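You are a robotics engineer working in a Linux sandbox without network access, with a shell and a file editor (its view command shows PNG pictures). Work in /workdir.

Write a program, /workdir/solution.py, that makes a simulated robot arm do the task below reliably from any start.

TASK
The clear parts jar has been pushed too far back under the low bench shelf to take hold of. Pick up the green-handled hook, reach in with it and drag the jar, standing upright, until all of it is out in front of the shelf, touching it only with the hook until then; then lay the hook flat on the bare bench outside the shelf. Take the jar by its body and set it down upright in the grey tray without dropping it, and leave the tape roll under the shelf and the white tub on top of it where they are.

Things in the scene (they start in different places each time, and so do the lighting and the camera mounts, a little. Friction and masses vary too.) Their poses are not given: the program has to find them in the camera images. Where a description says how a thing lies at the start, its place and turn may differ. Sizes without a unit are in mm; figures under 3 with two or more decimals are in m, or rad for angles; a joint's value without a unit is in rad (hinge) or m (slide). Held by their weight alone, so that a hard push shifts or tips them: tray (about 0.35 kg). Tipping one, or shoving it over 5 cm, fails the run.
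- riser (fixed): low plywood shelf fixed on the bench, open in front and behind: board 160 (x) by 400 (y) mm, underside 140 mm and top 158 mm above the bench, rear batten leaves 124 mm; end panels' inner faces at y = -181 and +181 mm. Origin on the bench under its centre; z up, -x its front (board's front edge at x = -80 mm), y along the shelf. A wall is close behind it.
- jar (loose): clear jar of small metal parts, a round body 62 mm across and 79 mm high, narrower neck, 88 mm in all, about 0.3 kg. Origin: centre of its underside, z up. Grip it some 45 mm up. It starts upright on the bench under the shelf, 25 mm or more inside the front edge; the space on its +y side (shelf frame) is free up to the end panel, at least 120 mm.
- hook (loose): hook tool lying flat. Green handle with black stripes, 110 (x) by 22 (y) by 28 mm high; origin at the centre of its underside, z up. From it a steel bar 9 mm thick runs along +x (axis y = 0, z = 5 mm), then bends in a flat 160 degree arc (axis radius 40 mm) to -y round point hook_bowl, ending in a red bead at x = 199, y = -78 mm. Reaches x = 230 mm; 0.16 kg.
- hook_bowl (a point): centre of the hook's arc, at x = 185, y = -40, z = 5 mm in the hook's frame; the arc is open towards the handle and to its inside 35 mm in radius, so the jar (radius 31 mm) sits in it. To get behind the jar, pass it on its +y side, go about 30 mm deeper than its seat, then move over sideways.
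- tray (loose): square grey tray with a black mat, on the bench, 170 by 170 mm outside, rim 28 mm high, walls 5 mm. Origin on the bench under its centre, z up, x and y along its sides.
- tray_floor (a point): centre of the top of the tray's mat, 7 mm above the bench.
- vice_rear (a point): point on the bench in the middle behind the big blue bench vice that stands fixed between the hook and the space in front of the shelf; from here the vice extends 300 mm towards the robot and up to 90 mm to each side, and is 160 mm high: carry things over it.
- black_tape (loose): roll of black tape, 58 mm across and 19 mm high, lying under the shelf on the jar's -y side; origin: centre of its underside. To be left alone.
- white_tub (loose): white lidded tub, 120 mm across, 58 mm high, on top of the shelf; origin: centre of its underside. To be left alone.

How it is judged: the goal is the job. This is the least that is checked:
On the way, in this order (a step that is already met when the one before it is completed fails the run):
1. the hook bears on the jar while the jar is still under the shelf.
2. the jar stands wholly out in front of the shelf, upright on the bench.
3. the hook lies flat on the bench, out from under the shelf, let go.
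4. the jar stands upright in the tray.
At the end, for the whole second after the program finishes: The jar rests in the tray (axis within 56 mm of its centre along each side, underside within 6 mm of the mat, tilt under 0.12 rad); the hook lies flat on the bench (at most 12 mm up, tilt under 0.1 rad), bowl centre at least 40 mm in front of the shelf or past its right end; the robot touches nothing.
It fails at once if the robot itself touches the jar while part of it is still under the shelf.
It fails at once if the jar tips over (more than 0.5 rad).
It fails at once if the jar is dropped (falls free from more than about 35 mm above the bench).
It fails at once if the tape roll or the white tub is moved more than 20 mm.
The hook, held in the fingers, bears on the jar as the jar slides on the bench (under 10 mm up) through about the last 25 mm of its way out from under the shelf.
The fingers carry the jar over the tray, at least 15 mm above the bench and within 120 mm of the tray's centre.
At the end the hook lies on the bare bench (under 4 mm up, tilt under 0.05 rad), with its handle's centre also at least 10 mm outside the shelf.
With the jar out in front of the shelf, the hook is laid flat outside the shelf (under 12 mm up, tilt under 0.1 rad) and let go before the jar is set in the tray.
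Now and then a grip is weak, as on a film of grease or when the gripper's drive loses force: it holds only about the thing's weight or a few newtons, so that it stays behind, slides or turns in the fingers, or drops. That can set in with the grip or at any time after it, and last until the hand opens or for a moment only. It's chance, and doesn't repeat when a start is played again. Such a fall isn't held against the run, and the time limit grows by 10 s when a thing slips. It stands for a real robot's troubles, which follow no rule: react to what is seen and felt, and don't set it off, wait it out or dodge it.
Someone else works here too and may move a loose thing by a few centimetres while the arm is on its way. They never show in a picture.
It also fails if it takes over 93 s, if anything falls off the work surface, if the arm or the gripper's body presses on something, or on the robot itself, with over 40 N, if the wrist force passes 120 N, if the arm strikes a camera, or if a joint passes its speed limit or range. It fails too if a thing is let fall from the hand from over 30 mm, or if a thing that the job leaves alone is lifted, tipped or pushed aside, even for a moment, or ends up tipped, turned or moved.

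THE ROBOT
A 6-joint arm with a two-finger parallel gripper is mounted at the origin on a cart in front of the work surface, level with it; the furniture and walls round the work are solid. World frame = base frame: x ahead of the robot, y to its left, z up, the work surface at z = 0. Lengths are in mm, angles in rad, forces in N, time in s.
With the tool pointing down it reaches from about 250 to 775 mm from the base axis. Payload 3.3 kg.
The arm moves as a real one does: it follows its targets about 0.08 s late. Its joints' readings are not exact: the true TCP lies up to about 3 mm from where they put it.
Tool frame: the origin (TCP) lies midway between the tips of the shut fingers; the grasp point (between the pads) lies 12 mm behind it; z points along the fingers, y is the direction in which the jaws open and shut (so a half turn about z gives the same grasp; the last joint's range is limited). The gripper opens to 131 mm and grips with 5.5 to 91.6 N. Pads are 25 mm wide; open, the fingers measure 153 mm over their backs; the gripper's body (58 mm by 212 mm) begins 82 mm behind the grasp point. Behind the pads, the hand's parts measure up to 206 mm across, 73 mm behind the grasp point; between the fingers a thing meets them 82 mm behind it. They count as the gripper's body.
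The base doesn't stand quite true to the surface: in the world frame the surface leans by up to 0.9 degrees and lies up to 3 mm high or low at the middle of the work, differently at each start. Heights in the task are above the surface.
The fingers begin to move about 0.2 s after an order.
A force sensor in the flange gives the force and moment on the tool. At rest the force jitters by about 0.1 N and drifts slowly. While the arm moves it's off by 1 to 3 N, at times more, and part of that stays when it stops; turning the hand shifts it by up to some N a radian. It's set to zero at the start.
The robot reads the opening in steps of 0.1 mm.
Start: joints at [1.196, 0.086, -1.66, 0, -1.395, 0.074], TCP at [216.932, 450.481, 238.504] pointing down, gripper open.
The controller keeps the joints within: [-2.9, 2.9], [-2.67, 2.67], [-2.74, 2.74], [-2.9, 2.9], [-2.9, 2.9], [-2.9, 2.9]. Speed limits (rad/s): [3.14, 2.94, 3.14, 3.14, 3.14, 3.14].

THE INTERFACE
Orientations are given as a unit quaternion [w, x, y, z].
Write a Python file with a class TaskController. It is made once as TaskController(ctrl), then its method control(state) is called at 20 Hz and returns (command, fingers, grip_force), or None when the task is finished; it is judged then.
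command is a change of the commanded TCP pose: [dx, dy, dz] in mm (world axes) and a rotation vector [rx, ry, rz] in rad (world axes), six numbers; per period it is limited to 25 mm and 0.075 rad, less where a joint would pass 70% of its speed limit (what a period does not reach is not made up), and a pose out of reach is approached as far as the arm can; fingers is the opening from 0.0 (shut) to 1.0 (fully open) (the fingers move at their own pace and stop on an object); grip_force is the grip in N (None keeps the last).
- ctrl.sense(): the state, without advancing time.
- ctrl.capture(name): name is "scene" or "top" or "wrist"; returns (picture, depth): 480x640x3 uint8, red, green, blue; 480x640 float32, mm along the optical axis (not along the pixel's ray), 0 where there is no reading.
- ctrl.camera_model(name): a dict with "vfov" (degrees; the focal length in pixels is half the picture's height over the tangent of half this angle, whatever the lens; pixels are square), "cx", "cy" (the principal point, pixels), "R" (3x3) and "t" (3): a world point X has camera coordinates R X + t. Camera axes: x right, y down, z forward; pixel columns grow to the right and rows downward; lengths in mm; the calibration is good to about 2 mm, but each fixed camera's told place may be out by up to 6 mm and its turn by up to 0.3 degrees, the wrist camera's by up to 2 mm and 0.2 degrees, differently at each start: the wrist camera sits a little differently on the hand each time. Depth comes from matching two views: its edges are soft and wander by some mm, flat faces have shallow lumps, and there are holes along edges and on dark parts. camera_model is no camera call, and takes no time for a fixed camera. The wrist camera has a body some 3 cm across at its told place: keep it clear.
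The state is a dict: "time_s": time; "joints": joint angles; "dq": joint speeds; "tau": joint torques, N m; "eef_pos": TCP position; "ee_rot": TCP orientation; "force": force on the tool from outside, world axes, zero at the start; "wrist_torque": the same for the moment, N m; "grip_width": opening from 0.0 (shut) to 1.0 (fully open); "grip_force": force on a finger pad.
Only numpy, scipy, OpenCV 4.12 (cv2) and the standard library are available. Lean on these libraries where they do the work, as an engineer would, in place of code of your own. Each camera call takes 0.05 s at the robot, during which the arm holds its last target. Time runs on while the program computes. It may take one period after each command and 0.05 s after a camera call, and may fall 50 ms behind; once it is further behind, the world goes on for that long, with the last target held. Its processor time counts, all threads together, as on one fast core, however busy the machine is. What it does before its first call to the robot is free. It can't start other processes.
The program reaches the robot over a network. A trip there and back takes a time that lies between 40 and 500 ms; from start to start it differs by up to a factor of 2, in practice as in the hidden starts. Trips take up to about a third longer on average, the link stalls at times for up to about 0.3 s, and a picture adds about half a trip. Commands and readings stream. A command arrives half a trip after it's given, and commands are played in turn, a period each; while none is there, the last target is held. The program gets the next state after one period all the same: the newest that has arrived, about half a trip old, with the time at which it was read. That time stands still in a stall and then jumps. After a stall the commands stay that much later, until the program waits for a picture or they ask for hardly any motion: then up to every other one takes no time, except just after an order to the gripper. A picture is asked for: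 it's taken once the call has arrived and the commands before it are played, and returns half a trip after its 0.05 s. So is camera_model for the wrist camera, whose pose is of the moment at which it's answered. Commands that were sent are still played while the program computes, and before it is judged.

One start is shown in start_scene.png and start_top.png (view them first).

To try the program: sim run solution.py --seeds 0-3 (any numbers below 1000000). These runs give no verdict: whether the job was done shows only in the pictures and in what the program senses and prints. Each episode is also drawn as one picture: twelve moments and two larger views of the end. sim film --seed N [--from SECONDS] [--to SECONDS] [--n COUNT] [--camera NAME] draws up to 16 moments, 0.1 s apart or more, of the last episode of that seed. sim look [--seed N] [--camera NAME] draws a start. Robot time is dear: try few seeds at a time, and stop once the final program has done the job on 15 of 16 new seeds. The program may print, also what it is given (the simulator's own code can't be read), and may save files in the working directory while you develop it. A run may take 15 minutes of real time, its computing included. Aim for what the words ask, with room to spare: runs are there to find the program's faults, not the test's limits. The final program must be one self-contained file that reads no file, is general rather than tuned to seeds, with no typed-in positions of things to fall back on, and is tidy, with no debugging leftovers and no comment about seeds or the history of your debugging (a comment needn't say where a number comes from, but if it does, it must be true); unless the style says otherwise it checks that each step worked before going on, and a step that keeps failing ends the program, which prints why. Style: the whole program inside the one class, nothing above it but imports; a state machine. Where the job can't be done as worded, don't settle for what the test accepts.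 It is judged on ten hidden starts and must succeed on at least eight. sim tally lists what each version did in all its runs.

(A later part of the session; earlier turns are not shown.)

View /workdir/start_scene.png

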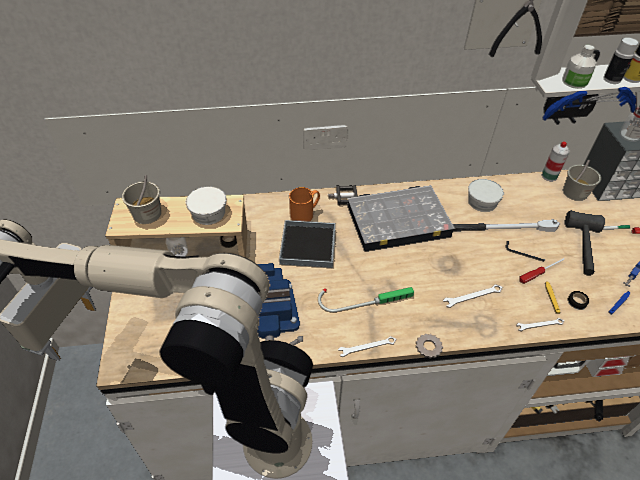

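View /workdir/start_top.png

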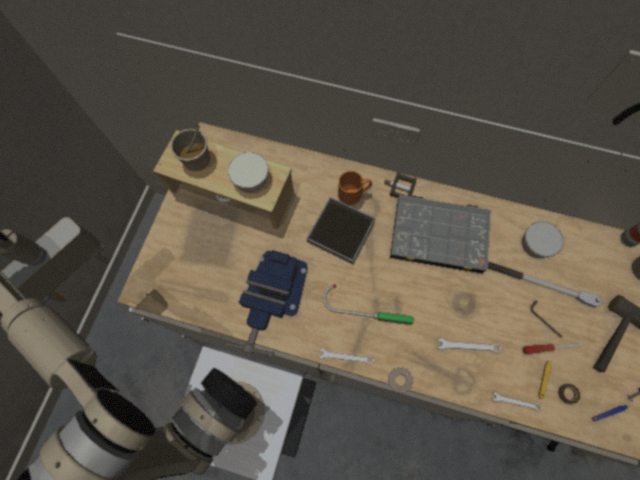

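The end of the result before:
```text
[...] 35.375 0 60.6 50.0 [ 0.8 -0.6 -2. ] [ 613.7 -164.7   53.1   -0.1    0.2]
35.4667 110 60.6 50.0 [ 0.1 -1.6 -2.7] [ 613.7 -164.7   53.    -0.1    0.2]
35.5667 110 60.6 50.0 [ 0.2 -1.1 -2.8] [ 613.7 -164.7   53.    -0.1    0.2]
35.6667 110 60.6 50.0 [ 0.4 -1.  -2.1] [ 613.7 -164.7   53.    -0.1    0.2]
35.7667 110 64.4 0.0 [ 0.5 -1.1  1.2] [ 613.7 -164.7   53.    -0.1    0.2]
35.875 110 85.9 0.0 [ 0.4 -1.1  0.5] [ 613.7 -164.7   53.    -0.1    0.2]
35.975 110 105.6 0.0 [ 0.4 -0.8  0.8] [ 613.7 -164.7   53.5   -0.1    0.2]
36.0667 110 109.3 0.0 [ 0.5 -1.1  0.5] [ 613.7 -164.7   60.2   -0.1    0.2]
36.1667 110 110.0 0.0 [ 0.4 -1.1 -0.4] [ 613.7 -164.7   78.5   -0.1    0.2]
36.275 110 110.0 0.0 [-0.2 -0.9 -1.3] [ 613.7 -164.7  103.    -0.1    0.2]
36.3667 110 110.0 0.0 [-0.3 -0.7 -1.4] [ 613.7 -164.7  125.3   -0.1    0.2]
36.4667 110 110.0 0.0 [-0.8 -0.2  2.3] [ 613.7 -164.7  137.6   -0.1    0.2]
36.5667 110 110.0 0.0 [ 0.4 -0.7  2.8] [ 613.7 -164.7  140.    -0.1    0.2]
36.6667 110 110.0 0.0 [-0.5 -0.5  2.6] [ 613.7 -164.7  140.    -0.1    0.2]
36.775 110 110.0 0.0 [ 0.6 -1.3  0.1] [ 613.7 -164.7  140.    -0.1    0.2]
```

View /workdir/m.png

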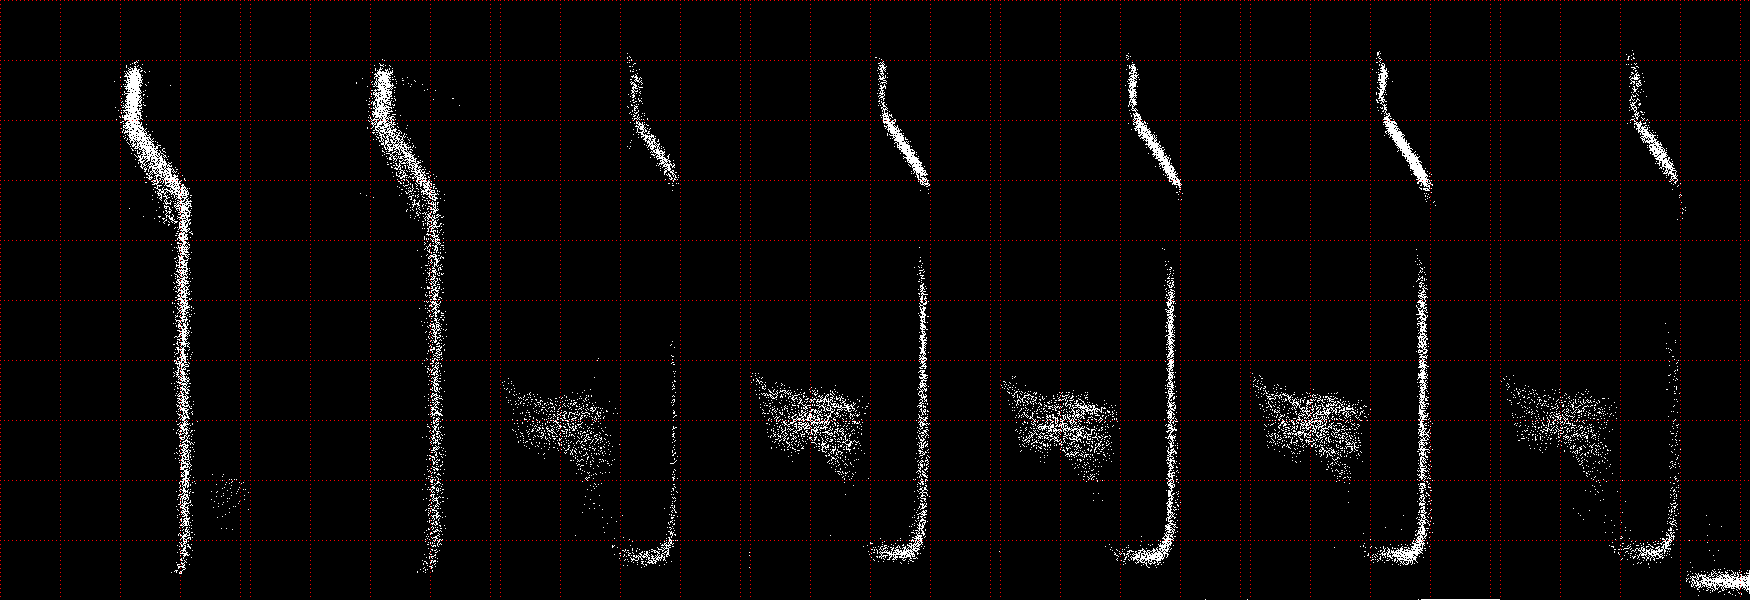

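```bash
cd /workdir; cat > solution.py <<'E'
from types import SimpleNamespace

import cv2
import numpy as np
from scipy import ndimage
from scipy.optimize import least_squares
from scipy.spatial.transform import Rotation
from scipy.stats import theilslopes


class TaskController:
    """Hooks the jar out from under the shelf and stands it in the tray.

    A state machine: each state is a generator that yields one arm command per period, checks
    its own result and returns the name of the next state.

    Lengths are in mm and angles in rad, in a frame that lies on the measured bench surface.
    A hand pose is (x, y, height, yaw, tilt) of the grasp point; the wrist camera sits on the
    yaw side of the hand, and a positive tilt points the fingers towards that side.

    The hook is fetched with the hand upright, laid down before the shelf and taken again with
    the hand tilted, so that the wrist camera sees under the shelf while the hook works there.
    """

    # The robot. Per joint: its axis and the offset to the next joint (the last: to the TCP).
    AXES = np.array([[0, 0, 1], [0, 1, 0], [0, -1, 0], [0, 0, 1], [0, -1, 0], [0, 0, 1]], float)
    LINKS = np.array([[0, 6.74, 279.0], [0, 0, 391.76], [0, 6.74, 472.2], [0, -50.44, 0],
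                      [0, 0, 348.3], [0, 0, 0]])
    JOINT_RANGE = np.array([2.9, 2.67, 2.74, 2.9, 2.9, 2.9]) - 0.02
    JOINT_SPEED, TURN_SPEED, PERIOD = 1.8, 1.35, 0.05
    GRASP_DEPTH, FULL_OPENING = 12.0, 131.0
    # Boxes (centre, half size) round the hand's body, the wrist and the camera.
    HAND_BOXES = (((0, 0, -135), (30, 106, 62)), ((0, 0, -300), (55, 55, 110)),
                  ((85, 0, -173), (18, 18, 18)))

    # The things.
    SHELF_FRONT, SHELF_END, PANEL, SHELF_TOP = -80.0, 200.0, 181.0, 158.0
    HANDLE_LENGTH, HANDLE_WIDTH, HANDLE_HEIGHT = 110.0, 22.0, 28.0
    GRIP_X = 34.0                               # the handle is held near the hook's centre of mass
    BOWL = np.array([185.0 - GRIP_X, -40.0])    # from where the handle is held
    BEAD = np.array([199.0 - GRIP_X, -78.0])
    BOWL_RADIUS = 45.0                          # outside
    JAR_RADIUS, JAR_GRIP = 31.0, 45.0
    JAR_PROFILE = ((65.0, 77.5), (30.5, 22.0))  # heights and radii at the ends of its shoulder
    TRAY_RIM, TRAY_FLOOR = 82.0, 7.0
    VICE_HEIGHT = 160.0

    # The plan.
    HOOK_FORCE, JAR_FORCE, LIGHT_FORCE, BUMP_FORCE = 80.0, 50.0, 12.0, 20.0
    UPRIGHT_GRIP, TILTED_GRIP = 16.0, 21.0      # grasp point above the handle's underside
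    HOOK_TILT, JAR_TILT = 0.82, 0.25
    HOOK_LIFT, JAR_LIFT = 7.0, 65.0             # working heights of their undersides
    TRAVEL_HEIGHT = 215.0
    DROP = 2.5                                  # things are let go this far above their support
    JAR_OUT = 80.0                              # the jar's axis ends this far before the shelf
    MAX_VISITS = 5

    def __init__(self, ctrl):
        self.ctrl = ctrl
        self.states = {
            "survey": self._survey,
            "fetch_hook": self._fetch_hook,
            "carry_hook": self._carry_hook,
            "seek_hook": self._seek_hook,
            "grip_hook": self._grip_hook,
            "renew_hook_grip": self._renew_hook_grip,
            "reach_in": self._reach_in,
            "drag_jar": self._drag_jar,
            "lay_hook": self._lay_hook,
            "pick_jar": self._pick_jar,
            "carry_jar": self._carry_jar,
            "rescue_jar": self._rescue_jar,
            "place_jar": self._place_jar,
            "check_result": self._check_result,
        }
        self.visits = dict.fromkeys(self.states, 0)
        self.machine = self._run()
        self.now = None                                     # the newest readings
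        self.lean, self.level = np.eye(3), np.zeros(3)      # the bench frame in the world
        self.target = self.pose = None                      # as commanded: world TCP, hand pose
        self.hand_eye = None
        self.opening, self.force, self.held_width = self.FULL_OPENING, self.HOOK_FORCE, 0.0
        self.shelf = self.vice = self.obstacles = self.bench_end = None
        self.tray = self.hook = self.jar = None
        self.hook_source = None
        self.hook_turn = 0.0                                # pi when the camera faces away from the bowl
        self.hook_slip = np.zeros(3)
        self.jar_offset = np.zeros(3)                       # the held jar's underside from the grasp point
        self.swing = 0.0                                    # the working hook's yaw in the shelf's frame
        self.jar_is_out = False

    def control(self, state):
        self.now = state
        command = next(self.machine, None)
        if command is None:
            return None
        return command, self.opening / self.FULL_OPENING, self.force

    def _run(self):
        state = "survey"
        try:
            while state != "done":
                self.visits[state] += 1
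                if self.visits[state] > self.MAX_VISITS:
                    raise RuntimeError("this step keeps failing")
                self._say(state)
                state = yield from self.states[state]()
            self._say("done: the jar stands in the tray and the hook lies on the bench")
        except RuntimeError as why:
            self._say(f"giving up in {state}: {why}")

    def _say(self, text):
        print(f"{self.now['time_s']:5.1f} s  {text}")

    # ------------------------------------------------------------------ states

    def _survey(self):
        """Finds the shelf, the vice, the tray and the hook from above."""
        model = self.ctrl.camera_model("wrist")
        self.target = position, rotation = self._tool()
        self.hand_eye = dict(model, R=model["R"] @ rotation, t=model["R"] @ position + model["t"])
        self.pose = np.array([0, 0, 0, np.arctan2(rotation[1, 0], rotation[0, 0]), 0])
        view = yield from self._look("top", settle=0)
        self.shelf = self._find_shelf(view)
        self.vice = self.shelf and self._find_vice(view)
        self.tray = self._find_mat(view)
        self.hook = self._find_hook(view)
        missing = [name for name in ("shelf", "vice", "tray", "hook") if getattr(self, name) is None]
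        if missing:
            self._say("not seen: " + ", ".join(missing))
            return "survey"
        self.obstacles = self._find_obstacles(view)
        self.bench_end = self._find_bench_end(view)
        return "fetch_hook"

    def _fetch_hook(self):
        """Takes the hook from wherever it lies, with the hand upright."""
        self.opening = 70.0
        yield from self._travel(self._backed_off(self._handle_grip(self._upright_yaw(), 0.0), 90))
        grip, _ = yield from self._close_in_on_hook(0.0, (90, 35))
        if grip is None:
            return "seek_hook"
        self.hook_turn = np.pi if np.cos(grip[3] - self.hook.heading) < 0 else 0.0
        if (yield from self._take(grip, self.HANDLE_WIDTH, self.HOOK_FORCE)):
            yield from self._move(self._raised(grip, 25), speed=100, only_while=self._pads_hold)
            if self._hook_is_held((yield from self._look())):
                self.hook_source = grip
                return "carry_hook"
            yield from self._set_hook_down(grip, firmly=False)
        else:
            yield from self._release(70)
        self._say("no firm hold of the hook")
        return "fetch_hook"

    def _carry_hook(self):
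        """Carries the hook over the vice and lays it down pointing at the shelf. If the grip
        fails on the way, it goes down on the nearer side of the vice."""
        place = self._stage() + (0, 0, 0, self.hook_turn, 0)
        high = max(self.TRAVEL_HEIGHT, self.pose[2])
        up, over = self._at_height(self.pose, high), self._at_height(place, high)
        via = up + 0.35 * (over - up)
        via[0] = min(via[0], place[0] + 20)     # keeps the bowl away from the things on the shelf
        arrived = yield from self._move(up, via, over, speed=330, only_while=self._pads_hold)
        held = self._hook_is_held((yield from self._look()))
        if held and not arrived:
            return "carry_hook"
        if self._width() < self.HANDLE_WIDTH / 4:
            self._say("the hook has fallen")
            return "seek_hook"
        crossed = self.pose[1] > self.vice.centre[1] and self.pose[2] > high - 20
        if not crossed:
            place = self.hook_source
        if not arrived:
            yield from self._move(self._at_height(place, self.pose[2]), speed=200)
        yield from self._set_hook_down(place, firmly=held and abs(self.hook.pitch) < 0.03)
        return "grip_hook" if crossed else "fetch_hook"

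    def _seek_hook(self):
        """Looks for a hook that is not where it was expected, moving the arm aside if need be."""
        self.opening = 70.0
        yield from self._travel(np.r_[self.pose[:2], self.TRAVEL_HEIGHT, self.pose[3], 0])
        for camera in ("wrist", "top", "scene"):
            hook = self._find_hook((yield from self._look(camera)))
            if hook is not None:
                self.hook = hook
                return "fetch_hook"
        aside = self.vice.centre + (0, -350 if self.pose[1] > self.vice.centre[1] else 350)
        yield from self._travel(np.r_[aside, self.TRAVEL_HEIGHT, np.arctan2(aside[1], aside[0]), 0])
        return "seek_hook"

    def _grip_hook(self):
        """Takes the hook, lying before the shelf, with the hand tilted."""
        self.hook_turn = 0.0
        hover = self._backed_off(self._handle_grip(self.shelf.yaw, self.HOOK_TILT), 45)
        # Turn first, then tilt: tilting straight away from the base would lock the wrist.
        turned = [np.r_[self.pose[:3], hover[3], self.pose[4]]] if abs(hover[3] - self.pose[3]) > 0.3 else []
        yield from self._move(*turned, hover)
        grip, view = yield from self._close_in_on_hook(self.HOOK_TILT, (45,))
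        if grip is None:
            return "seek_hook"
        if self._hook_is_upside_down(view):
            raise RuntimeError("the hook lies upside down")
        if (yield from self._take(grip, self.HANDLE_WIDTH, self.HOOK_FORCE)):
            yield from self._move(self._raised(grip, self.HOOK_LIFT), speed=60)
            if self._hook_is_held((yield from self._look())):
                return "lay_hook" if self.jar_is_out else "reach_in"
        return "renew_hook_grip"

    def _renew_hook_grip(self):
        """Puts the hook down where it is, so as to take it afresh."""
        self._say("no firm hold of the hook")
        yield from self._set_hook_down(self._at_height(self.pose, self.TILTED_GRIP), firmly=False)
        return "grip_hook"

    def _reach_in(self):
        """Passes the jar on its +y side and brings the bowl round behind it, in short steps with
        a fresh look at jar and handle before each."""
        for _ in range(14):
            view = yield from self._look(settle=3)
            if not self._hook_is_held(view):
                return "renew_hook_grip"
            self._align_shelf(view)
            bowl = self._in_shelf(self._bowl(view.hand))
            self.jar = self._find_jar_side(view, self._from_shelf((-40, 0)), 150)
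            if self.jar is None:
                path = [self._hook_pose((self.SHELF_FRONT - self.BOWL_RADIUS - 10, 0))]
                if bowl[0] > self.SHELF_FRONT - self.BOWL_RADIUS:
                    raise RuntimeError("lost sight of the jar")
            else:
                jar = self._in_shelf(self.jar)
                self.swing = self._swing_clear_of_vice(jar)
                if -15 < bowl[0] - jar[0] < 60 and abs(bowl[1] - jar[1]) < 10:
                    return "drag_jar"
                path = self._next_reach(bowl, jar)
            if not (yield from self._move(*path, speed=130, only_while=self._pads_hold)):
                return "renew_hook_grip"
        raise RuntimeError("cannot get the hook behind the jar")

    def _drag_jar(self):
        """Draws the jar out in one steady pull and checks that it came."""
        jar = self._in_shelf(self.jar)
        seat, out = (self._hook_pose(p, self.swing) for p in (jar, self._drag_goal(jar) - (5, 0)))
        yield from self._move(seat, out, speed=70, only_while=self._pads_hold)
        view = yield from self._look()
        self.jar = self._find_jar_side(view, self._from_shelf(jar - (80, 0)), 150)
        self.jar_is_out = self.jar is not None and self._jar_clearance() > self.JAR_OUT - self.JAR_RADIUS - 20
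        if not self._hook_is_held(view):
            return "renew_hook_grip"
        return "lay_hook" if self.jar_is_out else "reach_in"

    def _lay_hook(self):
        """Takes the bowl off the jar and lays the hook down beside it."""
        jar, bowl = self._in_shelf(self.jar), self._in_shelf(self._bowl(self.pose))
        *way, beside = self._round_jar(jar, self.swing)
        if bowl[1] > jar[1] + 12:
            way = [p for p in way if p[1] > bowl[1]]
        # Near the end of the bench the handle is swung inwards.
        overhang = self._hook_pose(beside, self.swing)[1] - (self.bench_end - 65)
        swing = self.swing + np.clip(overhang / self.BOWL[0], 0, 0.3)
        path = [self._hook_pose(p, self.swing) for p in way] + [self._hook_pose(beside, swing)]
        if not (yield from self._move(*path, speed=110, only_while=self._pads_hold)):
            return "renew_hook_grip"
        held = self._hook_is_held((yield from self._look(settle=3)))
        yield from self._set_hook_down(self._at_height(self.pose, self.TILTED_GRIP), firmly=held)
        view = yield from self._look()
        hook = self._find_hook(view, self.hook.heading)
        if hook is None:
            return "seek_hook"
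        self.hook = hook
        jar = self._find_jar_side(view, self.jar, 90)
        self.jar = self.jar if jar is None else jar
        bowl = self._in_shelf(hook.grip[:2] + self._turn(hook.heading, self.BOWL))
        outside = bowl[0] + self.BOWL_RADIUS < self.SHELF_FRONT - 8
        return "pick_jar" if outside and hook.grip[2] < 3 and abs(hook.pitch) < 0.04 else "grip_hook"

    def _pick_jar(self):
        """Takes the jar by its body and lifts it."""
        hover = self._at_height(self._jar_grip(np.r_[self.jar, self.JAR_GRIP]), 140)
        yield from self._move(self._at_height(self.pose, max(self.pose[2], 120)))
        self.opening = 110.0
        yield from self._travel(hover)
        for height in (140, 230):
            yield from self._move(self._at_height(hover, height))
            view = yield from self._look()
            self._align_shelf(view)
            jar = self._find_jar_top(view, self.jar, height, 0)
            if jar is not None:
                break
        else:
            raise RuntimeError("no upright jar in sight")
        self.jar = jar.base[:2]
        if self._jar_clearance() < 10:
            self._say("the jar is too close to the shelf")
            self.jar_is_out = False
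            return "grip_hook"
        grip = self._jar_grip(jar.base + self.JAR_GRIP * jar.axis)
        if np.linalg.norm((grip - hover)[:2]) > 12 or abs(grip - hover)[3:].max() > 0.01:
            yield from self._move(self._at_height(grip, self.pose[2]))
        if not (yield from self._move(grip, speed=120)):
            return "pick_jar"
        jar = self._find_jar_top((yield from self._look()), self.jar, 40, 0)
        if jar is None:
            return "pick_jar"
        grip[:3] = jar.base + self.JAR_GRIP * jar.axis
        if not (yield from self._take(grip, 2 * self.JAR_RADIUS, self.JAR_FORCE)):
            self._say("no firm hold of the jar")
            yield from self._release(110)
            return "pick_jar"
        for lift in (15, self.JAR_LIFT):
            yield from self._move(self._raised(grip, lift), speed=100, only_while=self._pads_hold)
            jar = self._jar_in_hand((yield from self._look(settle=3)))
            if jar is None or not self._pads_hold() or self.jar_offset[2] < -self.JAR_GRIP - 5:
                return "rescue_jar"
        return "carry_jar"

    def _carry_jar(self):
        """Carries the jar behind the vice to above the tray."""
        arrived = yield from self._move(*self._jar_route(), speed=180, only_while=self._pads_hold)
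        return "place_jar" if arrived else "rescue_jar"

    def _rescue_jar(self):
        """Deals with a failing grip: over the open bench the jar is put down to be taken afresh,
        in the narrow way behind the vice it is taken on gently."""
        self._say("no firm hold of the jar")
        jar = self._jar_in_hand((yield from self._look(settle=2)))
        self.jar = self.pose[:2].copy()
        if jar is not None and self.pose[1] < self.vice.left + 60 and jar.base[2] > 20:
            self.held_width = self._width()
            if (yield from self._move(*self._jar_route(), speed=120, only_while=self._pads_closed)):
                return "place_jar"
            return "rescue_jar"
        if jar is not None:
            lowest = max(self.JAR_GRIP, self.DROP - self.jar_offset[2])
            self.force = self.LIGHT_FORCE
            yield from self._move(self._at_height(self.pose, min(lowest, self.pose[2])), speed=70)
        if self._width() > 10 or self.pose[2] < 100:
            yield from self._release(110)
        return "pick_jar"

    def _place_jar(self):
        """Looks where the tray is now and stands the jar in its middle."""
        for _ in range(3):
            view = yield from self._look()
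            jar = self._jar_in_hand(view)
            if jar is None:
                return "rescue_jar"
            tray = self._find_tray(view)
            if tray is None:
                yield from self._move(self._raised(self.pose, 40), speed=100)
                continue
            self.tray = tray
            if np.linalg.norm(tray.centre - jar.base[:2]) < 10:
                break
            yield from self._move(*self._jar_route(), speed=120, only_while=self._pads_closed)
        else:
            raise RuntimeError("cannot bring the jar over the tray")
        height = self.TRAY_FLOOR + self.DROP - self.jar_offset[2]
        yield from self._move(self._at_height(self.pose, min(height + 20, self.pose[2])), speed=100)
        if self._jar_in_hand((yield from self._look(settle=2))) is not None:
            self.force = self.LIGHT_FORCE
            height = self.TRAY_FLOOR + self.DROP - self.jar_offset[2]
            yield from self._move(self._at_height(self.pose, height), speed=45)
            yield from self._hold(2)
        yield from self._release(100)
        self.jar = self.pose[:2].copy()
        return "check_result"

    def _check_result(self):
        """Draws the hand clear and checks that the jar stands well inside the tray."""
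        yield from self._move(self._at_height(self.pose, 160), speed=180)
        view = yield from self._look()
        self.tray = self._find_tray(view) or self.tray
        jar = self._find_jar_top(view, self.jar, 120, self.TRAY_FLOOR)
        if jar is not None:
            self.jar = jar.base[:2]
            inside = abs(self._turn(-self.tray.yaw, self.jar - self.tray.centre)).max() < 40
            if inside and abs(jar.base[2] - self.TRAY_FLOOR) < 5 and jar.axis[2] > np.cos(0.1):
                return "done"
        return "pick_jar"

    # ------------------------------------------------------------------ geometry and plans

    @staticmethod
    def _turn(angle, xy):
        c, s = np.cos(angle), np.sin(angle)
        return np.asarray(xy, float) @ np.array([[c, s], [-s, c]])

    @staticmethod
    def _wrap(angle, period=2 * np.pi):
        return (angle + period / 2) % period - period / 2

    @staticmethod
    def _raised(pose, by):
        return pose + np.array([0, 0, by, 0, 0])

    @staticmethod
    def _at_height(pose, height):
        return np.r_[pose[:2], height, pose[3:]]

    def _backed_off(self, pose, height):
        """The pose drawn back along the fingers until it is that much higher."""
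        along = self._hand_rotation(pose)[:, 2]
        return pose + np.r_[along * height / along[2], 0, 0]

    def _in_shelf(self, xy):
        return self._turn(-self.shelf.yaw, xy - self.shelf.centre)

    def _from_shelf(self, xy):
        return self.shelf.centre + self._turn(self.shelf.yaw, xy)

    def _clearance(self, poses, points):
        """The least distance from the hand, at any of the poses, to points in the shelf's frame."""
        least = np.inf
        for pose in poses:
            local = np.r_[self._in_shelf(pose[:2]), pose[2], pose[3] - self.shelf.yaw, pose[4]]
            near = points[(abs(points[:, :2] - local[:2]) < 300).all(axis=1)]
            near = (near - local[:3]) @ self._hand_rotation(local)
            for centre, half in self.HAND_BOXES:
                gaps = np.maximum(abs(near - centre) - half, 0)
                least = np.einsum("ij,ij->i", gaps, gaps).min(initial=least)
        return np.sqrt(least)

    def _first_clear(self, options, poses_of, points, wanted):
        """The first option whose poses keep the wanted clearance, or else the one that comes closest."""
        clearances = []
        for option in options:
            clearances.append(self._clearance(poses_of(option), points))
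            if clearances[-1] >= wanted:
                break
        return options[int(np.argmax(clearances))]

    def _stage(self):
        """The upright hand's pose that lays the hook on the free bench before the shelf."""
        x = self.SHELF_FRONT - 40 - self.BOWL[0] - self.BOWL_RADIUS
        y = self.vice.left + 230 - self._from_shelf((x, 0))[1]
        if self.jar is not None and self._jar_clearance() > -2 * self.JAR_RADIUS:
            y = self._in_shelf(self.jar)[1] + 95 - self.BOWL[1]
        return np.r_[self._from_shelf((x, y)), self.UPRIGHT_GRIP, self.shelf.yaw, 0]

    def _upright_yaw(self):
        """The yaw for taking the handle: camera towards the bowl if the last joint allows it."""
        bearing = np.arctan2(self.hook.grip[1], self.hook.grip[0])
        twist = self._wrap(self.hook.heading - bearing)
        return bearing + (twist if abs(twist) < 2.45 else self._wrap(twist + np.pi))

    def _grip_height(self, tilt):
        return self.TILTED_GRIP if tilt > self.HOOK_TILT / 2 else self.UPRIGHT_GRIP

    def _handle_grip(self, near_yaw, tilt):
        x, y, underside = self.hook.grip
        yaw = near_yaw + self._wrap(self.hook.heading - near_yaw, np.pi)
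        return np.array([x, y, self._grip_height(tilt) + max(underside, 0), yaw, tilt])

    def _bowl(self, hand):
        """Where the bowl's centre is, with the hook in the tilted hand."""
        return hand[:2] + self._turn(hand[3], self.hook_slip[:2] + self.BOWL)

    def _hook_pose(self, bowl, swing=0.0):
        """The tilted hand's pose that puts the bowl's centre at a point of the shelf's frame."""
        yaw = self.shelf.yaw + swing
        xy = self._from_shelf(bowl) - self._turn(yaw, self.hook_slip[:2] + self.BOWL)
        return np.r_[xy, self.TILTED_GRIP + self.HOOK_LIFT, yaw, self.HOOK_TILT]

    def _round_jar(self, jar, swing):
        """Bowl positions that lead the bead from behind the jar round to its +y side."""
        bead = self._turn(swing, self.BEAD - self.BOWL)
        rest = [jar + spot - bead for spot in ((49, -5), (42, 32), (5, 62))]
        return [np.array([rest[0][0] - 3, jar[1] + 1])] + rest

    def _next_reach(self, bowl, jar):
        """The next stretch of the hook's way in: into the lane, along it, or across behind the jar."""
        passing = jar[1] + self.JAR_RADIUS + self.BOWL_RADIUS
        limit = self.PANEL - self.BOWL_RADIUS
        lane = min(passing + 35, (passing + limit) / 2, limit - 5)
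        seat, crown = self._round_jar(jar, self.swing)[:2]
        if bowl[0] > crown[0] - 7 and bowl[1] > jar[1] - 40:
            across = [self._hook_pose((crown[0], bowl[1]), self.pose[3] - self.shelf.yaw)]
            if bowl[1] > crown[1]:
                across.append(self._hook_pose(crown, self.swing))
            return across + [self._hook_pose(seat, self.swing)]
        if abs(bowl[1] - lane) < 6 or passing + 12 < bowl[1] < limit - 12:
            steps = np.ceil((crown[0] - bowl[0]) / 75)
            return [self._hook_pose((bowl[0] + (crown[0] - bowl[0]) / steps, lane))]
        mouth = min(self.SHELF_FRONT, jar[0] - self.JAR_RADIUS) - self.BOWL_RADIUS - 12
        if bowl[0] > jar[0] - 15 and abs(bowl[1] - jar[1]) < passing - jar[1]:
            # The bowl is caught partly round the jar: take it deeper, clear of the jar's back.
            return [self._hook_pose((crown[0], bowl[1]), self.pose[3] - self.shelf.yaw)]
        back = min(bowl[0], mouth)
        return [self._hook_pose((back, bowl[1]), self.pose[3] - self.shelf.yaw), self._hook_pose((back, lane))]

    def _drag_goal(self, jar):
        """Where to drag the jar to, in the shelf's frame: out, and away from the vice if close."""
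        goal = np.array([self.SHELF_FRONT - self.JAR_OUT, jar[1]])
        short = self.vice.left + 130 - self._from_shelf(goal)[1]
        return goal + (0, np.clip(short, 0, 0.3 * abs(jar[0] - goal[0])))

    def _swing_clear_of_vice(self, jar):
        """How far to turn the hook about the jar so that the hand passes the vice."""
        way = np.linspace(jar, self._drag_goal(jar), 3)
        return self._first_clear(np.arange(0, -0.41, -0.08), lambda swing: [self._hook_pose(p, swing) for p in way],
                                 self.vice.points, 28)

    def _jar_clearance(self):
        """How far the jar stands clear of the shelf's footprint; negative when partly under it."""
        x, y = self._in_shelf(self.jar)
        return max(self.SHELF_FRONT - x, abs(y) - self.SHELF_END) - self.JAR_RADIUS

    def _jar_grip(self, point):
        """A hand pose at a point of the jar's axis that leaves the hand room."""
        poses = [np.r_[point, self.shelf.yaw + turn, tilt] for turn in (0, 0.3, -0.3, 0.6, -0.6, 1.0, -1.0)
                 for tilt in (self.JAR_TILT, self.JAR_TILT / 2)]
        return self._first_clear(poses, lambda pose: [pose], self.obstacles, 20)

    def _jar_route(self):
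        """Hand poses from here to above the tray: along the shelf's front, low if there is room
        behind the vice, and ending with a yaw that lets the hand go down beside the shelf."""
        gap = self.SHELF_FRONT - self.vice.points[:, 0].max()
        lift = self.JAR_LIFT if gap > 2 * self.JAR_RADIUS + 26 else self.VICE_HEIGHT + 25
        height = lift - self.jar_offset[2]
        x = self.SHELF_FRONT - np.clip(gap / 2, self.JAR_RADIUS + 13, self.JAR_OUT)
        here, tray = self._in_shelf(self.pose[:2]), self._in_shelf(self.tray.centre - self.jar_offset[:2])
        corner = -self.SHELF_END - self.JAR_RADIUS - 25

        def pose(xy, yaw):
            return np.r_[self._from_shelf(xy), height, yaw, self.pose[4]]

        route = [pose(here, self.pose[3])]
        if here[1] > corner:
            entry = min(here[1], max(here[1] - 30, self.vice.points[:, 1].max() + 100))
            route += [pose((x, y), self.shelf.yaw) for y in (entry, min(entry, corner + 60))]

        def ending(turn):
            bend = [(x, min(tray[1], corner))] if here[1] > corner else []
            return [pose(xy, self.shelf.yaw + turn) for xy in bend + [tray]]

        def swept(turn):
            stops = route[-1:] + ending(turn)
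            stops.append(self._at_height(stops[-1], self.TRAY_FLOOR + self.JAR_GRIP))
            return np.concatenate([np.linspace(a, b, 3)[1:] for a, b in zip(stops, stops[1:])])

        turns = [self.pose[3] - self.shelf.yaw, 0.4, -0.4, 0.7, -0.7, 1.0, -1.0, 1.3]
        return route + ending(self._first_clear(turns, swept, self.obstacles, 25))

    # ------------------------------------------------------------------ actions and their checks

    def _close_in_on_hook(self, tilt, hovers):
        """Comes down over the handle in steps, following it. Returns the grip pose (None if the
        hook is not to be had from here) and the last view."""
        grip = view = None
        for hover in hovers:
            if grip is not None:
                yield from self._move(self._backed_off(grip, hover), speed=180)
            for _ in range(3):
                view = yield from self._look()
                hook = self._find_hook(view, self.hook.heading)
                if hook is None or (tilt and not -0.55 < self._wrap(hook.heading - self.shelf.yaw) < 0.35):
                    return None, view
                self.hook = hook
                grip = self._handle_grip(self.pose[3], tilt)
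                error = self._backed_off(grip, hover) - self.pose
                if np.linalg.norm(error[:2]) < 12 and abs(error[3]) < 0.12:
                    break
                yield from self._travel(self.pose + error)
            else:
                return None, view
        return grip, view

    def _set_hook_down(self, place, firmly):
        """Lowers the hook to a grip pose, lets go and draws back. A hook that may not be level is
        held lightly at the end, so that it can turn and slide into lying flat."""
        sag = max(-self.hook_slip[2], 0) if firmly else 0
        if self.pose[2] > place[2] + 40:
            self.force = self.HOOK_FORCE if firmly else 2 * self.LIGHT_FORCE
            yield from self._move(self._raised(place, 28), speed=280 if firmly else 120)
        self.force = 2 * self.LIGHT_FORCE if firmly else self.LIGHT_FORCE
        yield from self._move(self._raised(place, self.DROP + sag), speed=60)
        yield from self._release(70)
        self.hook = SimpleNamespace(grip=place[:3] - (0, 0, self._grip_height(place[4])),
                                    heading=place[3] - self.hook_turn, pitch=0.0)
        yield from self._move(self._backed_off(place, 45))

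    def _take(self, grip, width, force):
        """Moves to the grip pose and eases the fingers shut; True if they hold something that wide."""
        if not (yield from self._move(grip, speed=90)):
            return False
        yield from self._hold(2)
        self.force, self.held_width = force, width
        self.opening = min(self.opening, width + 14)
        yield from self._hold(3)
        while self.opening > width - 8:
            self.opening -= 3.0
            yield from self._hold(1)
        self.opening = 0.0
        yield from self._wait_for(lambda: self.now["grip_force"] > 0.8 * force, 1.2)
        return self._pads_hold()

    def _release(self, opening):
        self.opening = opening
        if not (yield from self._wait_for(lambda: self._width() > opening - 12, 3.0)):
            raise RuntimeError("the fingers do not open")

    def _width(self):
        return self.now["grip_width"] * self.FULL_OPENING

    def _pads_closed(self):
        return abs(self._width() - self.held_width) < 4

    def _pads_hold(self):
        return self._pads_closed() and self.now["grip_force"] > 0.3 * self.force

    def _hook_is_held(self, view):
        """True if the handle sits in the fingers as it was taken; notes how far it has slipped."""
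        heading = view.hand[3] - self.hook_turn
        hook = self._find_hook(view, heading)
        if hook is None or not self._pads_hold():
            return False
        offset = hook.grip - view.hand[:3] + (0, 0, self._grip_height(view.hand[4]))
        self.hook_slip = np.r_[self._turn(-heading, offset[:2]), offset[2]]
        return (abs(self.hook_slip) < (8, 8, 4)).all() and abs(hook.pitch - self.hook.pitch) < 0.06

    def _jar_in_hand(self, view):
        """The jar, if it is between the shut fingers; notes how it sits there."""
        if self._width() < self.JAR_RADIUS:
            return None
        jar = self._find_jar_top(view, view.hand[:2], 20, view.hand[2] - self.JAR_GRIP - 25)
        if jar is not None:
            self.jar_offset = jar.base - view.hand[:3]
        return jar

    # ------------------------------------------------------------------ motion

    def _hold(self, periods):
        for _ in range(periods):
            yield np.zeros(6)

    def _wait_for(self, condition, seconds):
        until = self.now["time_s"] + seconds
        while not condition():
            if self.now["time_s"] > until:
                return False
            yield np.zeros(6)
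        return True

    def _travel(self, goal):
        """Moves the empty hand to a pose, by way of travel height unless it is close."""
        change = abs(goal - self.pose)
        if np.linalg.norm(change[:2]) < 80 and change[3] < 0.8 and change[4] < 0.15:
            way = [goal]
        else:
            up = self._at_height(self.pose, max(self.TRAVEL_HEIGHT, self.pose[2], goal[2]))
            level = np.r_[up[:4], min(up[4], goal[4])]
            way = [up, level, np.r_[goal[:2], up[2], goal[3], level[4]], goal]
        if not (yield from self._move(*way, speed=250 if len(way) == 1 else 400)):
            raise RuntimeError("something is in the hand's way")

    def _move(self, *waypoints, speed=250.0, only_while=lambda: True):
        """Moves smoothly through the waypoints. Stops short and returns False on a bump or when
        the condition on the grip no longer holds."""
        rest = self.now["force"]
        path = self._timed_path(waypoints, speed)
        for i, pose in enumerate(path):
            if np.linalg.norm(self.now["force"] - rest) > self.BUMP_FORCE:
                self._say("bumped into something")
                for back in path[max(i - 6, 0):i][::-1]:
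                    yield self._step_to(back)
                return False
            if not only_while():
                self._say(f"the grip gave way ({self._width():.0f} mm, {self.now['grip_force']:.0f} N)")
                for share in (0.8, 0.6, 0.4, 0.2):
                    yield self._step_to(self.pose + share * (pose - path[max(i - 1, 0)]))
                return False
            yield self._step_to(pose)
        return True

    def _step_to(self, pose):
        position, rotation = self._in_world(pose)
        turn = Rotation.from_matrix(rotation @ self.target[1].T).as_rotvec()
        command = np.r_[position - self.target[0], turn]
        self.target, self.pose = (position, rotation), pose.copy()
        return command

    def _timed_path(self, waypoints, speed):
        """One pose per period along the waypoints, slow enough for every joint, corners rounded."""
        poses, times = [self.pose], [0.0]
        joints = self._solve_joints(self.pose, self.now["joints"], 4)
        for goal in waypoints:
            start = poses[-1]
            length, turn = np.linalg.norm((goal - start)[:3]), np.linalg.norm((goal - start)[3:])
            steps = int(max(length / 25, turn / 0.12)) + 1
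            for pose in np.linspace(start, goal, steps + 1)[1:]:
                before, joints = joints, self._solve_joints(pose, joints, 2)
                if (abs(joints) > self.JOINT_RANGE).any():
                    raise RuntimeError(f"the pose {pose.round(2)} is out of reach")
                poses.append(pose)
                times.append(times[-1] + max(length / steps / speed, turn / steps / self.TURN_SPEED,
                                             abs(joints - before).max() / self.JOINT_SPEED, 1e-4))
        if times[-1] < 0.005:
            return np.array(poses[-1:])
        ramp = np.hanning(int(np.clip(speed / 35, 4, 10)) + 2)[1:-1]
        ticks = np.arange(2 - len(ramp), times[-1] / self.PERIOD + len(ramp)) * self.PERIOD
        return np.stack([np.convolve(np.interp(ticks, times, column), ramp / ramp.sum(), "valid")
                         for column in np.transpose(poses)], axis=1)

    def _solve_joints(self, pose, joints, iterations):
        """Newton steps from nearby joint angles to those of the pose."""
        position, rotation = self._in_world(pose)
        for _ in range(iterations):
            frame, point, axes, points = np.eye(3), np.zeros(3), [], []
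            for axis, link, angle in zip(self.AXES, self.LINKS, joints):
                axes.append(frame @ axis)
                points.append(point)
                frame = frame @ cv2.Rodrigues(axis * angle)[0]
                point = point + frame @ link
            jacobian = np.c_[np.cross(axes, point - np.array(points)), axes].T
            turn = cv2.Rodrigues(rotation @ (frame * (-1, -1, 1)).T)[0].ravel()
            joints = joints + np.linalg.solve(jacobian, np.r_[position - point, turn])
        return joints

    @staticmethod
    def _hand_rotation(pose):
        cy, sy, ct, st = np.cos(pose[3]), np.sin(pose[3]), np.cos(pose[4]), np.sin(pose[4])
        return np.array([[cy * ct, sy, cy * st], [sy * ct, -cy, sy * st], [st, 0, -ct]])

    def _in_world(self, pose):
        """The TCP's position and rotation in the world for a hand pose."""
        rotation = self.lean @ self._hand_rotation(pose)
        return self.lean @ pose[:3] + self.level + self.GRASP_DEPTH * rotation[:, 2], rotation

    def _in_bench(self, position, rotation):
        """The hand pose for a TCP in the world, with the angles as commanded."""
        return np.r_[(position - self.GRASP_DEPTH * rotation[:, 2] - self.level) @ self.lean, self.pose[3:]]

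    def _tool(self):
        """The TCP's position and rotation in the world, as read."""
        return self.now["eef_pos"], Rotation.from_quat(self.now["ee_rot"], scalar_first=True).as_matrix()

    # ------------------------------------------------------------------ perception

    def _look(self, camera="wrist", settle=4):
        """Takes a picture with the arm at rest and returns it with its points in the bench frame."""
        for _ in range(3):
            yield from self._hold(settle)
            picture, depth = self.ctrl.capture(camera)
            self.now = self.ctrl.sense()
            if abs(self.now["dq"]).max() < 0.03:
                break
        if camera == "wrist":
            model = self.hand_eye
            position, rotation = self._tool()
            to_camera = model["R"] @ rotation.T
        else:
            model = self.ctrl.camera_model(camera)
            position, to_camera = np.zeros(3), model["R"]
        return self._make_view(camera, picture, depth, model, to_camera, position - to_camera.T @ model["t"])

    def _make_view(self, camera, picture, depth, model, to_camera, eye):
        """Every view measures heights from the bench as it sees it; the wrist camera, being the
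        most exact, also sets the bench frame in which the hand moves."""
        focal = depth.shape[0] / 2 / np.tan(np.radians(model["vfov"]) / 2)
        lens = np.array([[focal, 0, model["cx"]], [0, focal, model["cy"]], [0, 0, 1]])
        rows, columns = np.indices(depth.shape, np.float32)
        pixels = cv2.merge([columns * depth, rows * depth, depth])
        to_world = to_camera.T @ np.linalg.inv(lens)
        block = np.ones((3, 3), np.uint8)
        step = cv2.dilate(depth, block) - cv2.erode(np.where(depth > 0, depth, 1e4), block)
        valid = (depth > 0) & (step < 0.035 * depth)
        near = camera == "wrist"
        lean, level = self._fit_bench(pixels[::6, ::6][valid[::6, ::6]] @ to_world.T + eye)
        if near or self.obstacles is None:
            self.lean, self.level = lean, level if near else np.zeros(3)
            self.pose = self._in_bench(*self.target)
        eye = (eye - level) @ lean
        return SimpleNamespace(picture=picture, points=cv2.transform(pixels, np.c_[lean.T @ to_world, eye]),
                               valid=valid, eye=eye, project=lens @ to_camera @ lean, near=near,
                               hand=self._in_bench(*self._tool()))

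    def _fit_bench(self, points):
        """The bench frame (rotation, origin) that fits the points of the surface; the lean known
        so far prevails where only a small patch is in view."""
        points = points[(abs(points[:, 2]) < 25) & (np.linalg.norm(points[:, :2], axis=1) < 900)]
        if len(points) < 400:
            return self.lean, self.level
        known = -self.lean[:2, 2]
        error = points[:, 2] - points[:, :2] @ known
        error -= np.percentile(error, 30)
        for band in (5, 4, 3, 2, 2):
            patch = points[abs(error) < band]
            spread = np.cov(patch.T)
            slope = np.linalg.solve(spread[:2, :2] + 400 * np.eye(2), spread[:2, 2] + 400 * known)
            level = np.mean(patch[:, 2] - patch[:, :2] @ slope)
            error = points[:, 2] - points[:, :2] @ slope - level
        if np.linalg.norm(slope) > 0.03:
            return self.lean, self.level
        return Rotation.from_rotvec([slope[1], -slope[0], 0]).as_matrix(), np.array([0, 0, level])

    @staticmethod
    def _blobs(mask, least):
        """The pixel masks of the connected regions of at least that many pixels, largest first."""
        _, labels, stats, _ = cv2.connectedComponentsWithStats(mask.astype(np.uint8))
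        areas = stats[1:, cv2.CC_STAT_AREA]
        return [labels == i + 1 for i in np.argsort(-areas) if areas[i] >= least]

    @staticmethod
    def _rectangle(xy):
        """Centre, (long, short) size and the long side's direction of the tightest rectangle."""
        centre, size, angle = cv2.minAreaRect(xy.astype(np.float32))
        return np.array(centre), (max(size), min(size)), np.radians(angle + 90 * (size[1] > size[0]))

    def _layer(self, view, low, high):
        """The points between two heights, without those of the fingers and the hand's body."""
        height = view.points[..., 2]
        points = view.points[view.valid & (height > low) & (height < high)].astype(float)
        x, y, z = ((points - view.hand[:3]) @ self._hand_rotation(view.hand)).T
        fingers = (abs(x) < 22) & (abs(y) > self._width() / 2 - 3) & (abs(y) < 110) & (z < 18)
        return points[~(fingers | ((z < -65) & (abs(x) < 45) & (abs(y) < 115)))]

    @staticmethod
    def _occupancy(points, centre, span, cell):
        """Which cells of a square grid hold points, and the cells' coordinates from its centre."""
        edges = np.arange(-span, span + cell, cell)
        counts = np.histogram2d(*(points[:, :2] - centre).T, bins=(edges, edges))[0]
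        return (counts > 0).astype(np.float32), edges[:-1] + cell / 2

    def _best_ring(self, points, near, reach, inner, outer):
        """The centre of the ring that takes in the most points with none just outside it."""
        seen, axis = self._occupancy(points, near, reach + 45, 2.0)
        radius = np.hypot(*np.mgrid[-44:45:2, -44:45:2])
        kernel = 1.0 * ((radius > inner) & (radius < outer)) - 0.7 * (abs(radius - 40) < 3)
        votes = cv2.filter2D(seen, -1, kernel, borderType=cv2.BORDER_CONSTANT)
        return near + axis[list(np.unravel_index(votes.argmax(), votes.shape))]

    @staticmethod
    def _arc(offsets):
        """The angle that points cover round a centre."""
        return 0.1 * len(np.unique(np.round(np.arctan2(offsets[:, 1], offsets[:, 0]) / 0.1)))

    def _columns(self, tops, lowest):
        """Points in the shelf's frame that fill the space below the given ones."""
        cells = np.unique(np.round(np.c_[self._in_shelf(tops[:, :2]), tops[:, 2]] / 6), axis=0) * 6
        filled = np.concatenate([cells - (0, 0, depth) for depth in range(0, 200, 24)])
        return filled[filled[:, 2] > lowest].astype(np.float32)

    def _find_shelf(self, view):
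        for blob in self._blobs(view.valid & (abs(view.points[..., 2] - self.SHELF_TOP) < 9), 600):
            xy = view.points[blob][:, :2]
            centre, (length, width), angle = self._rectangle(xy)
            if abs(length - 2 * self.SHELF_END) < 35 and 90 < width < 200:
                yaw = self._wrap(angle + np.pi / 2, np.pi)
                x, y = self._turn(-yaw, xy - centre).T
                strips = np.arange(-8, 9)
                slope, front = theilslopes(ndimage.minimum(x, np.round(y / 20) + 20, strips + 20), strips * 20)[:2]
                centre = centre + self._turn(yaw, (front - self.SHELF_FRONT, 0))
                return SimpleNamespace(centre=centre, yaw=yaw - slope)
        return None

    def _align_shelf(self, view):
        """Shifts the shelf's frame onto the board's front edge and the +y end panel, as far as
        the wrist camera sees them from in front."""
        if self._in_shelf(view.hand[:2])[0] > self.SHELF_FRONT - 25:
            return
        shift = np.zeros(2)
        x, y = self._in_shelf(self._layer(view, self.SHELF_TOP - 14, self.SHELF_TOP + 4)[:, :2]).T
        board = (abs(x - self.SHELF_FRONT) < 20) & (abs(y) < self.PANEL)
        if board.sum() > 500:
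            shift[0] = np.percentile(x[board], 4) - self.SHELF_FRONT
        x, y = self._in_shelf(self._layer(view, 23, 120)[:, :2]).T
        panel = (abs(x) < 10 - self.SHELF_FRONT) & (abs(y - self.PANEL) < 22)
        if panel.sum() > 200:
            shift[1] = np.percentile(y[panel], 10) - self.PANEL
        self.shelf.centre = self._from_shelf(shift)

    def _find_vice(self, view):
        """The vice above its foot: the tall thing with the most blue on it."""
        x, y, height = np.moveaxis(view.points, -1, 0)
        tall = view.valid & (height > 40) & (height < self.VICE_HEIGHT + 15) & (np.hypot(x, y) < 700) & (x > 0)
        blue = view.picture[..., 2] > view.picture[..., 0]
        blobs = self._blobs(cv2.dilate(tall.astype(np.uint8), np.ones((7, 7), np.uint8)), 1500)
        if not blobs:
            return None
        tops = view.points[max(blobs, key=lambda blob: (blob & tall & blue).sum()) & tall]
        return SimpleNamespace(points=self._columns(tops, 30), centre=tops[:, :2].mean(axis=0),
                               left=np.percentile(tops[:, 1], 99.5))

    def _find_obstacles(self, view):
        """All that stands on the bench tall enough to meet the hand's body."""
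        x, y, height = np.moveaxis(view.points, -1, 0)
        reach = np.hypot(x, y)
        robot = (reach < 230) | (np.hypot(x - view.hand[0], y - view.hand[1]) < 170)
        tall = view.valid & (height > 85) & (height < 310) & (x > 0) & (reach < 880) & ~robot
        return self._columns(view.points[tall], 85)

    def _find_bench_end(self, view):
        """The y at which the bench ends, in front of the shelf."""
        x, y, height = view.points[view.valid].T
        strip = (abs(height) < 6) & (abs(x - self._stage()[0]) < 100)
        return np.percentile(y[strip], 99.8)

    def _find_mat(self, view):
        """The tray, roughly, from its black mat; the threshold is searched for, as the mat can shine."""
        red = cv2.blur(view.picture[..., 0], (3, 3))
        bench = np.median(red[view.valid & (abs(view.points[..., 2]) < 4)])
        low = ~view.valid | (abs(view.points[..., 2] - 15) < 25)
        best, best_error = None, 60.0
        for share in np.arange(0.2, 0.85, 0.1):
            dark = ((red < share * bench) & low).astype(np.uint8)
            for blob in self._blobs(cv2.morphologyEx(dark, cv2.MORPH_OPEN, np.ones((7, 7), np.uint8)), 900):
                rows, columns = np.nonzero(blob)
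                rays = np.c_[columns, rows, np.ones(len(rows))] @ np.linalg.inv(view.project).T
                xy = view.eye[:2] + rays[:, :2] * (15 - view.eye[2]) / rays[:, 2:]
                centre, size, angle = self._rectangle(xy)
                filled = cv2.contourArea(cv2.convexHull(xy.astype(np.float32))) / np.prod(size)
                error = abs(np.array(size) - 155).sum() + 200 * (1 - filled)
                if error < best_error and np.linalg.norm(centre) < 850:
                    best, best_error = SimpleNamespace(centre=centre, yaw=angle), error
        return best

    def _find_tray(self, view):
        """The tray from its rim, near where it was last seen."""
        near, cell = self.tray.centre, 4.0
        points = self._layer(view, 19, 33)
        seen, axis = self._occupancy(points, near, 200, cell)
        taller = self._occupancy(self._layer(view, 37, 50), near, 200, cell)[0]
        seen[cv2.dilate(taller, np.ones((3, 3), np.uint8)) > 0] = 0
        grid = np.moveaxis(np.mgrid[-30:31, -30:31] * cell, 0, -1)

        def off_rim(xy, guess):
            return abs(self._turn(-guess[2], xy - guess[:2])).max(axis=-1) - self.TRAY_RIM

        guesses = []
        for yaw in self.tray.yaw + np.arange(-0.6, 0.61, 0.06):
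            votes = cv2.filter2D(seen, -1, 1.0 * (abs(off_rim(grid, np.r_[0, 0, yaw])) < 4))[30:-30, 30:-30]
            peak = np.unravel_index(votes.argmax(), votes.shape)
            guesses.append((votes.max(), np.r_[near + axis[30:-30][list(peak)], yaw]))
        guess = max(guesses, key=lambda pair: pair[0])[1]
        rim = near + axis[np.argwhere(seen)]
        rim = rim[abs(off_rim(rim, guess)) < 7]
        if len(rim) < 80:
            return None
        fit = least_squares(lambda g: off_rim(rim, g), guess, loss="soft_l1", f_scale=2, x_scale=(1, 1, 0.01))
        return SimpleNamespace(centre=fit.x[:2], yaw=fit.x[2])

    def _find_hook(self, view, heading=None):
        """The hook's grip point, heading and pitch from its green handle. A heading that is
        roughly known tells the handle's ends apart; otherwise the bar and the bead do."""
        red, green, blue = cv2.split(cv2.medianBlur(view.picture, 3).astype(np.float32))
        paint = (green > 1.35 * red + 9) & (green > 1.15 * blue + 6) & view.valid
        joined = cv2.morphologyEx(paint.astype(np.uint8), cv2.MORPH_CLOSE, np.ones((5, 5), np.uint8))
        for blob in self._blobs(joined, 400 if view.near else 100):
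            points = view.points[blob & paint].astype(float)
            centre, (length, width), angle = self._rectangle(points[:, :2])
            least = 90 if heading is None else 32
            if not (least < length < 135 and width < 45 and np.linalg.norm(centre) < 850):
                continue
            underside = np.percentile(points[:, 2], 80) - self.HANDLE_HEIGHT
            if heading is None:
                angle = max((angle, angle + np.pi), key=lambda a: self._bar_evidence(view, centre, underside, a))
            else:
                angle = heading + self._wrap(angle - heading, np.pi)
            if view.near:
                return self._fit_handle(points, centre, angle)
            grip = np.r_[centre + self._turn(angle, (self.GRIP_X, 0)), underside]
            return SimpleNamespace(grip=grip, heading=angle, pitch=0.0)
        return None

    def _fit_handle(self, points, centre, angle):
        """Fits the handle's top face strip by strip; the grip point is measured from its front end."""
        along, across = self._turn(-angle, points[:, :2] - centre).T
        strips = []
        for x in np.arange(along.min() + 4, along.max() - 7, 3):
            strip = abs(along - x) < 2
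            if strip.sum() > 8:
                top = np.percentile(points[strip, 2], 75)
                edges = np.percentile(across[strip & (points[:, 2] > top - 4)], (3, 97))
                strips.append((x, edges.mean(), top))
        if len(strips) < 6:
            return None
        x, middle, top = np.transpose(strips)
        side, rise = theilslopes(middle, x)[:2], theilslopes(top, x)[:2]
        pitch = np.arctan(rise[0])
        front = np.percentile(along[points[:, 2] > np.polyval(rise, along) - 5], 99.5)
        x = front - (self.HANDLE_LENGTH / 2 - self.GRIP_X) * np.cos(pitch)
        underside = np.polyval(rise, x) - self.HANDLE_HEIGHT
        x += self.HANDLE_HEIGHT / 2 * np.sin(pitch)
        grip = np.r_[centre + self._turn(angle, (x, np.polyval(side, x))), underside]
        return SimpleNamespace(grip=grip, heading=angle + np.arctan(side[0]), pitch=pitch)

    def _colours(self, view, xy, height):
        """Red, green and blue where points at a height appear in the picture."""
        u, v, w = view.project @ (np.c_[xy, np.full(len(xy), height)] - view.eye).T
        spots = np.c_[u / w, v / w].astype(np.float32)[None]
        return cv2.remap(view.picture, spots, None, cv2.INTER_LINEAR)[0].T + 8.0

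    def _redness(self, view, xy, height):
        """How much the reddest spot near a point stands out."""
        red, green, _ = self._colours(view, xy + np.mgrid[-12:13:2, -12:13:2].reshape(2, -1).T, height)
        return min((red / green).max() - np.median(red / green), 0.6)

    def _bar_evidence(self, view, centre, underside, heading):
        """The evidence for a hook pointing this way: a grey bar and a red bead where they belong."""
        bar = np.c_[np.linspace(30, self.BOWL[0], 25), np.zeros(25)]
        scores = []
        for angle in heading + np.linspace(-0.1, 0.1, 9):
            grip = centre + self._turn(angle, (self.GRIP_X, 0))
            greys = []
            for side in (0, 14, -14):
                red, _, blue = self._colours(view, grip + self._turn(angle, bar + (0, side)), underside + 8)
                greys.append(blue / red)
            bead = self._redness(view, grip + self._turn(angle, self.BEAD), underside + 8)
            scores.append(max(np.median(greys[0] - np.maximum(*greys[1:])), 0) + 0.2 * bead)
        return max(scores)

    def _hook_is_upside_down(self, view):
        proper, mirrored = (self._redness(view, self.hook.grip[:2] + self._turn(self.hook.heading, bead), 8)
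                            for bead in (self.BEAD, self.BEAD * (1, -1)))
        return mirrored > 0.5 and proper < 0.3

    def _find_jar_side(self, view, near, reach):
        """The jar's axis, from the wall of its body seen from the side."""
        points = self._layer(view, 23, 62)
        centre = self._best_ring(points, near, reach, self.JAR_RADIUS - 2.2, self.JAR_RADIUS + 2.2)
        wall = points[abs(np.linalg.norm(points[:, :2] - centre, axis=1) - self.JAR_RADIUS) < 5, :2]
        if len(wall) < 100:
            return None
        wall = wall[::len(wall) // 600 + 1]
        radius = self.JAR_PROFILE[1][0]
        fit = least_squares(lambda c: np.linalg.norm(wall - c, axis=1) - radius, centre, loss="soft_l1")
        return fit.x if self._arc(wall[abs(fit.fun) < 2] - fit.x) > 1.7 else None

    def _find_jar_top(self, view, near, reach, floor):
        """The centre of the jar's underside and its axis, from its shoulder and neck seen from
        above, with the underside up to some 35 mm above the given floor."""
        points = self._layer(view, floor + 60, floor + 122)
        centre = self._best_ring(points, near, reach, 20, 31)
        distance = np.linalg.norm(points[:, :2] - centre, axis=1)
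        if (distance < 26).sum() < 60:
            return None
        top = np.percentile(points[distance < 26, 2], 99)
        shell = points[(distance > 12) & (distance < 38) & (points[:, 2] > top - 20)]
        shell = shell[::len(shell) // 800 + 1]
        pivot = self.JAR_PROFILE[0][1]

        def axis_of(guess):
            return np.r_[guess[3:], 1] / np.linalg.norm(np.r_[guess[3:], 1])

        def misfit(guess):
            axis, offsets = axis_of(guess), shell - guess[:3]
            along = offsets @ axis
            radius = np.linalg.norm(offsets - np.outer(along, axis), axis=1)
            return radius - np.interp(along + pivot, *self.JAR_PROFILE)

        fit = least_squares(misfit, np.r_[centre, top - 8, 0, 0], loss="soft_l1",
                            x_scale=(1, 1, 1, 0.03, 0.03), max_nfev=20)
        good = abs(fit.fun) < 1.5
        if good.mean() < 0.7 or self._arc(shell[good, :2] - fit.x[:2]) < 3.0:
            return None
        return SimpleNamespace(base=fit.x[:3] - pivot * axis_of(fit.x), axis=axis_of(fit.x))
E
cat > b.py <<'E'
from off import *
np.set_printoptions(precision=2,suppress=True,linewidth=200)
log,p=load(287992)
c=mk(p[0][4]);t=time.time();v=view(c,*p[0]);c.shelf=c._find_shelf(v);c.vice=c._find_vice(v);c.tray=c._find_mat(v);c.obstacles=c._find_obstacles(v);c.hook=c._find_hook(v)
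print(c.shelf,c.tray,c.hook,len(c.obstacles),len(c.vice.points),c._find_bench_end(v),time.time()-t)
for i in range(5,17):
    t=time.time();v=view(c,*p[i]);c._align_shelf(v)
    print(i,v.hand,c.shelf.centre,c._find_jar_side(v,c._from_shelf((-40,0)),150),time.time()-t)
    if i==5: c.hook=c._find_hook(v,0);print(c._hook_is_upside_down(v),c._redness(v,c.hook.grip[:2]+c._turn(c.hook.heading,c.BEAD),8))
    if i>=11: t=time.time();print('    ',c._find_jar_top(v,v.hand[:2],140,0),c._jar_in_hand(v),c._find_tray(v),time.time()-t)
    if i==14:
        t=time.time();r=c._jar_route();print(np.array(r),time.time()-t,c._clearance(r,c.obstacles),c._jar_grip(np.r_[522,200,45]),c._jar_grip(np.r_[540,0,45]),c._clearance([c._jar_grip(np.r_[540,0,45])],c.obstacles))
E
python3 b.py | sed 's/np.float64//g;s/namespace//g;s/array//g'
```

```text
Traceback (most recent call last):
  File "/workdir/b.py", line 4, in <module>
    c=mk(p[0][4]);t=time.time();v=view(c,*p[0]);c.shelf=c._find_shelf(v);c.vice=c._find_vice(v);c.tray=c._find_mat(v);c.obstacles=c._find_obstacles(v);c.hook=c._find_hook(v)
  File "/workdir/off.py", line 5, in mk
    c=T(None); c.now=st; c.target=c._tool(st); R=c.target[1]
                                  ~~~~~~~^^^^
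TypeError: TaskController._tool() takes 1 positional argument but 2 were given
```

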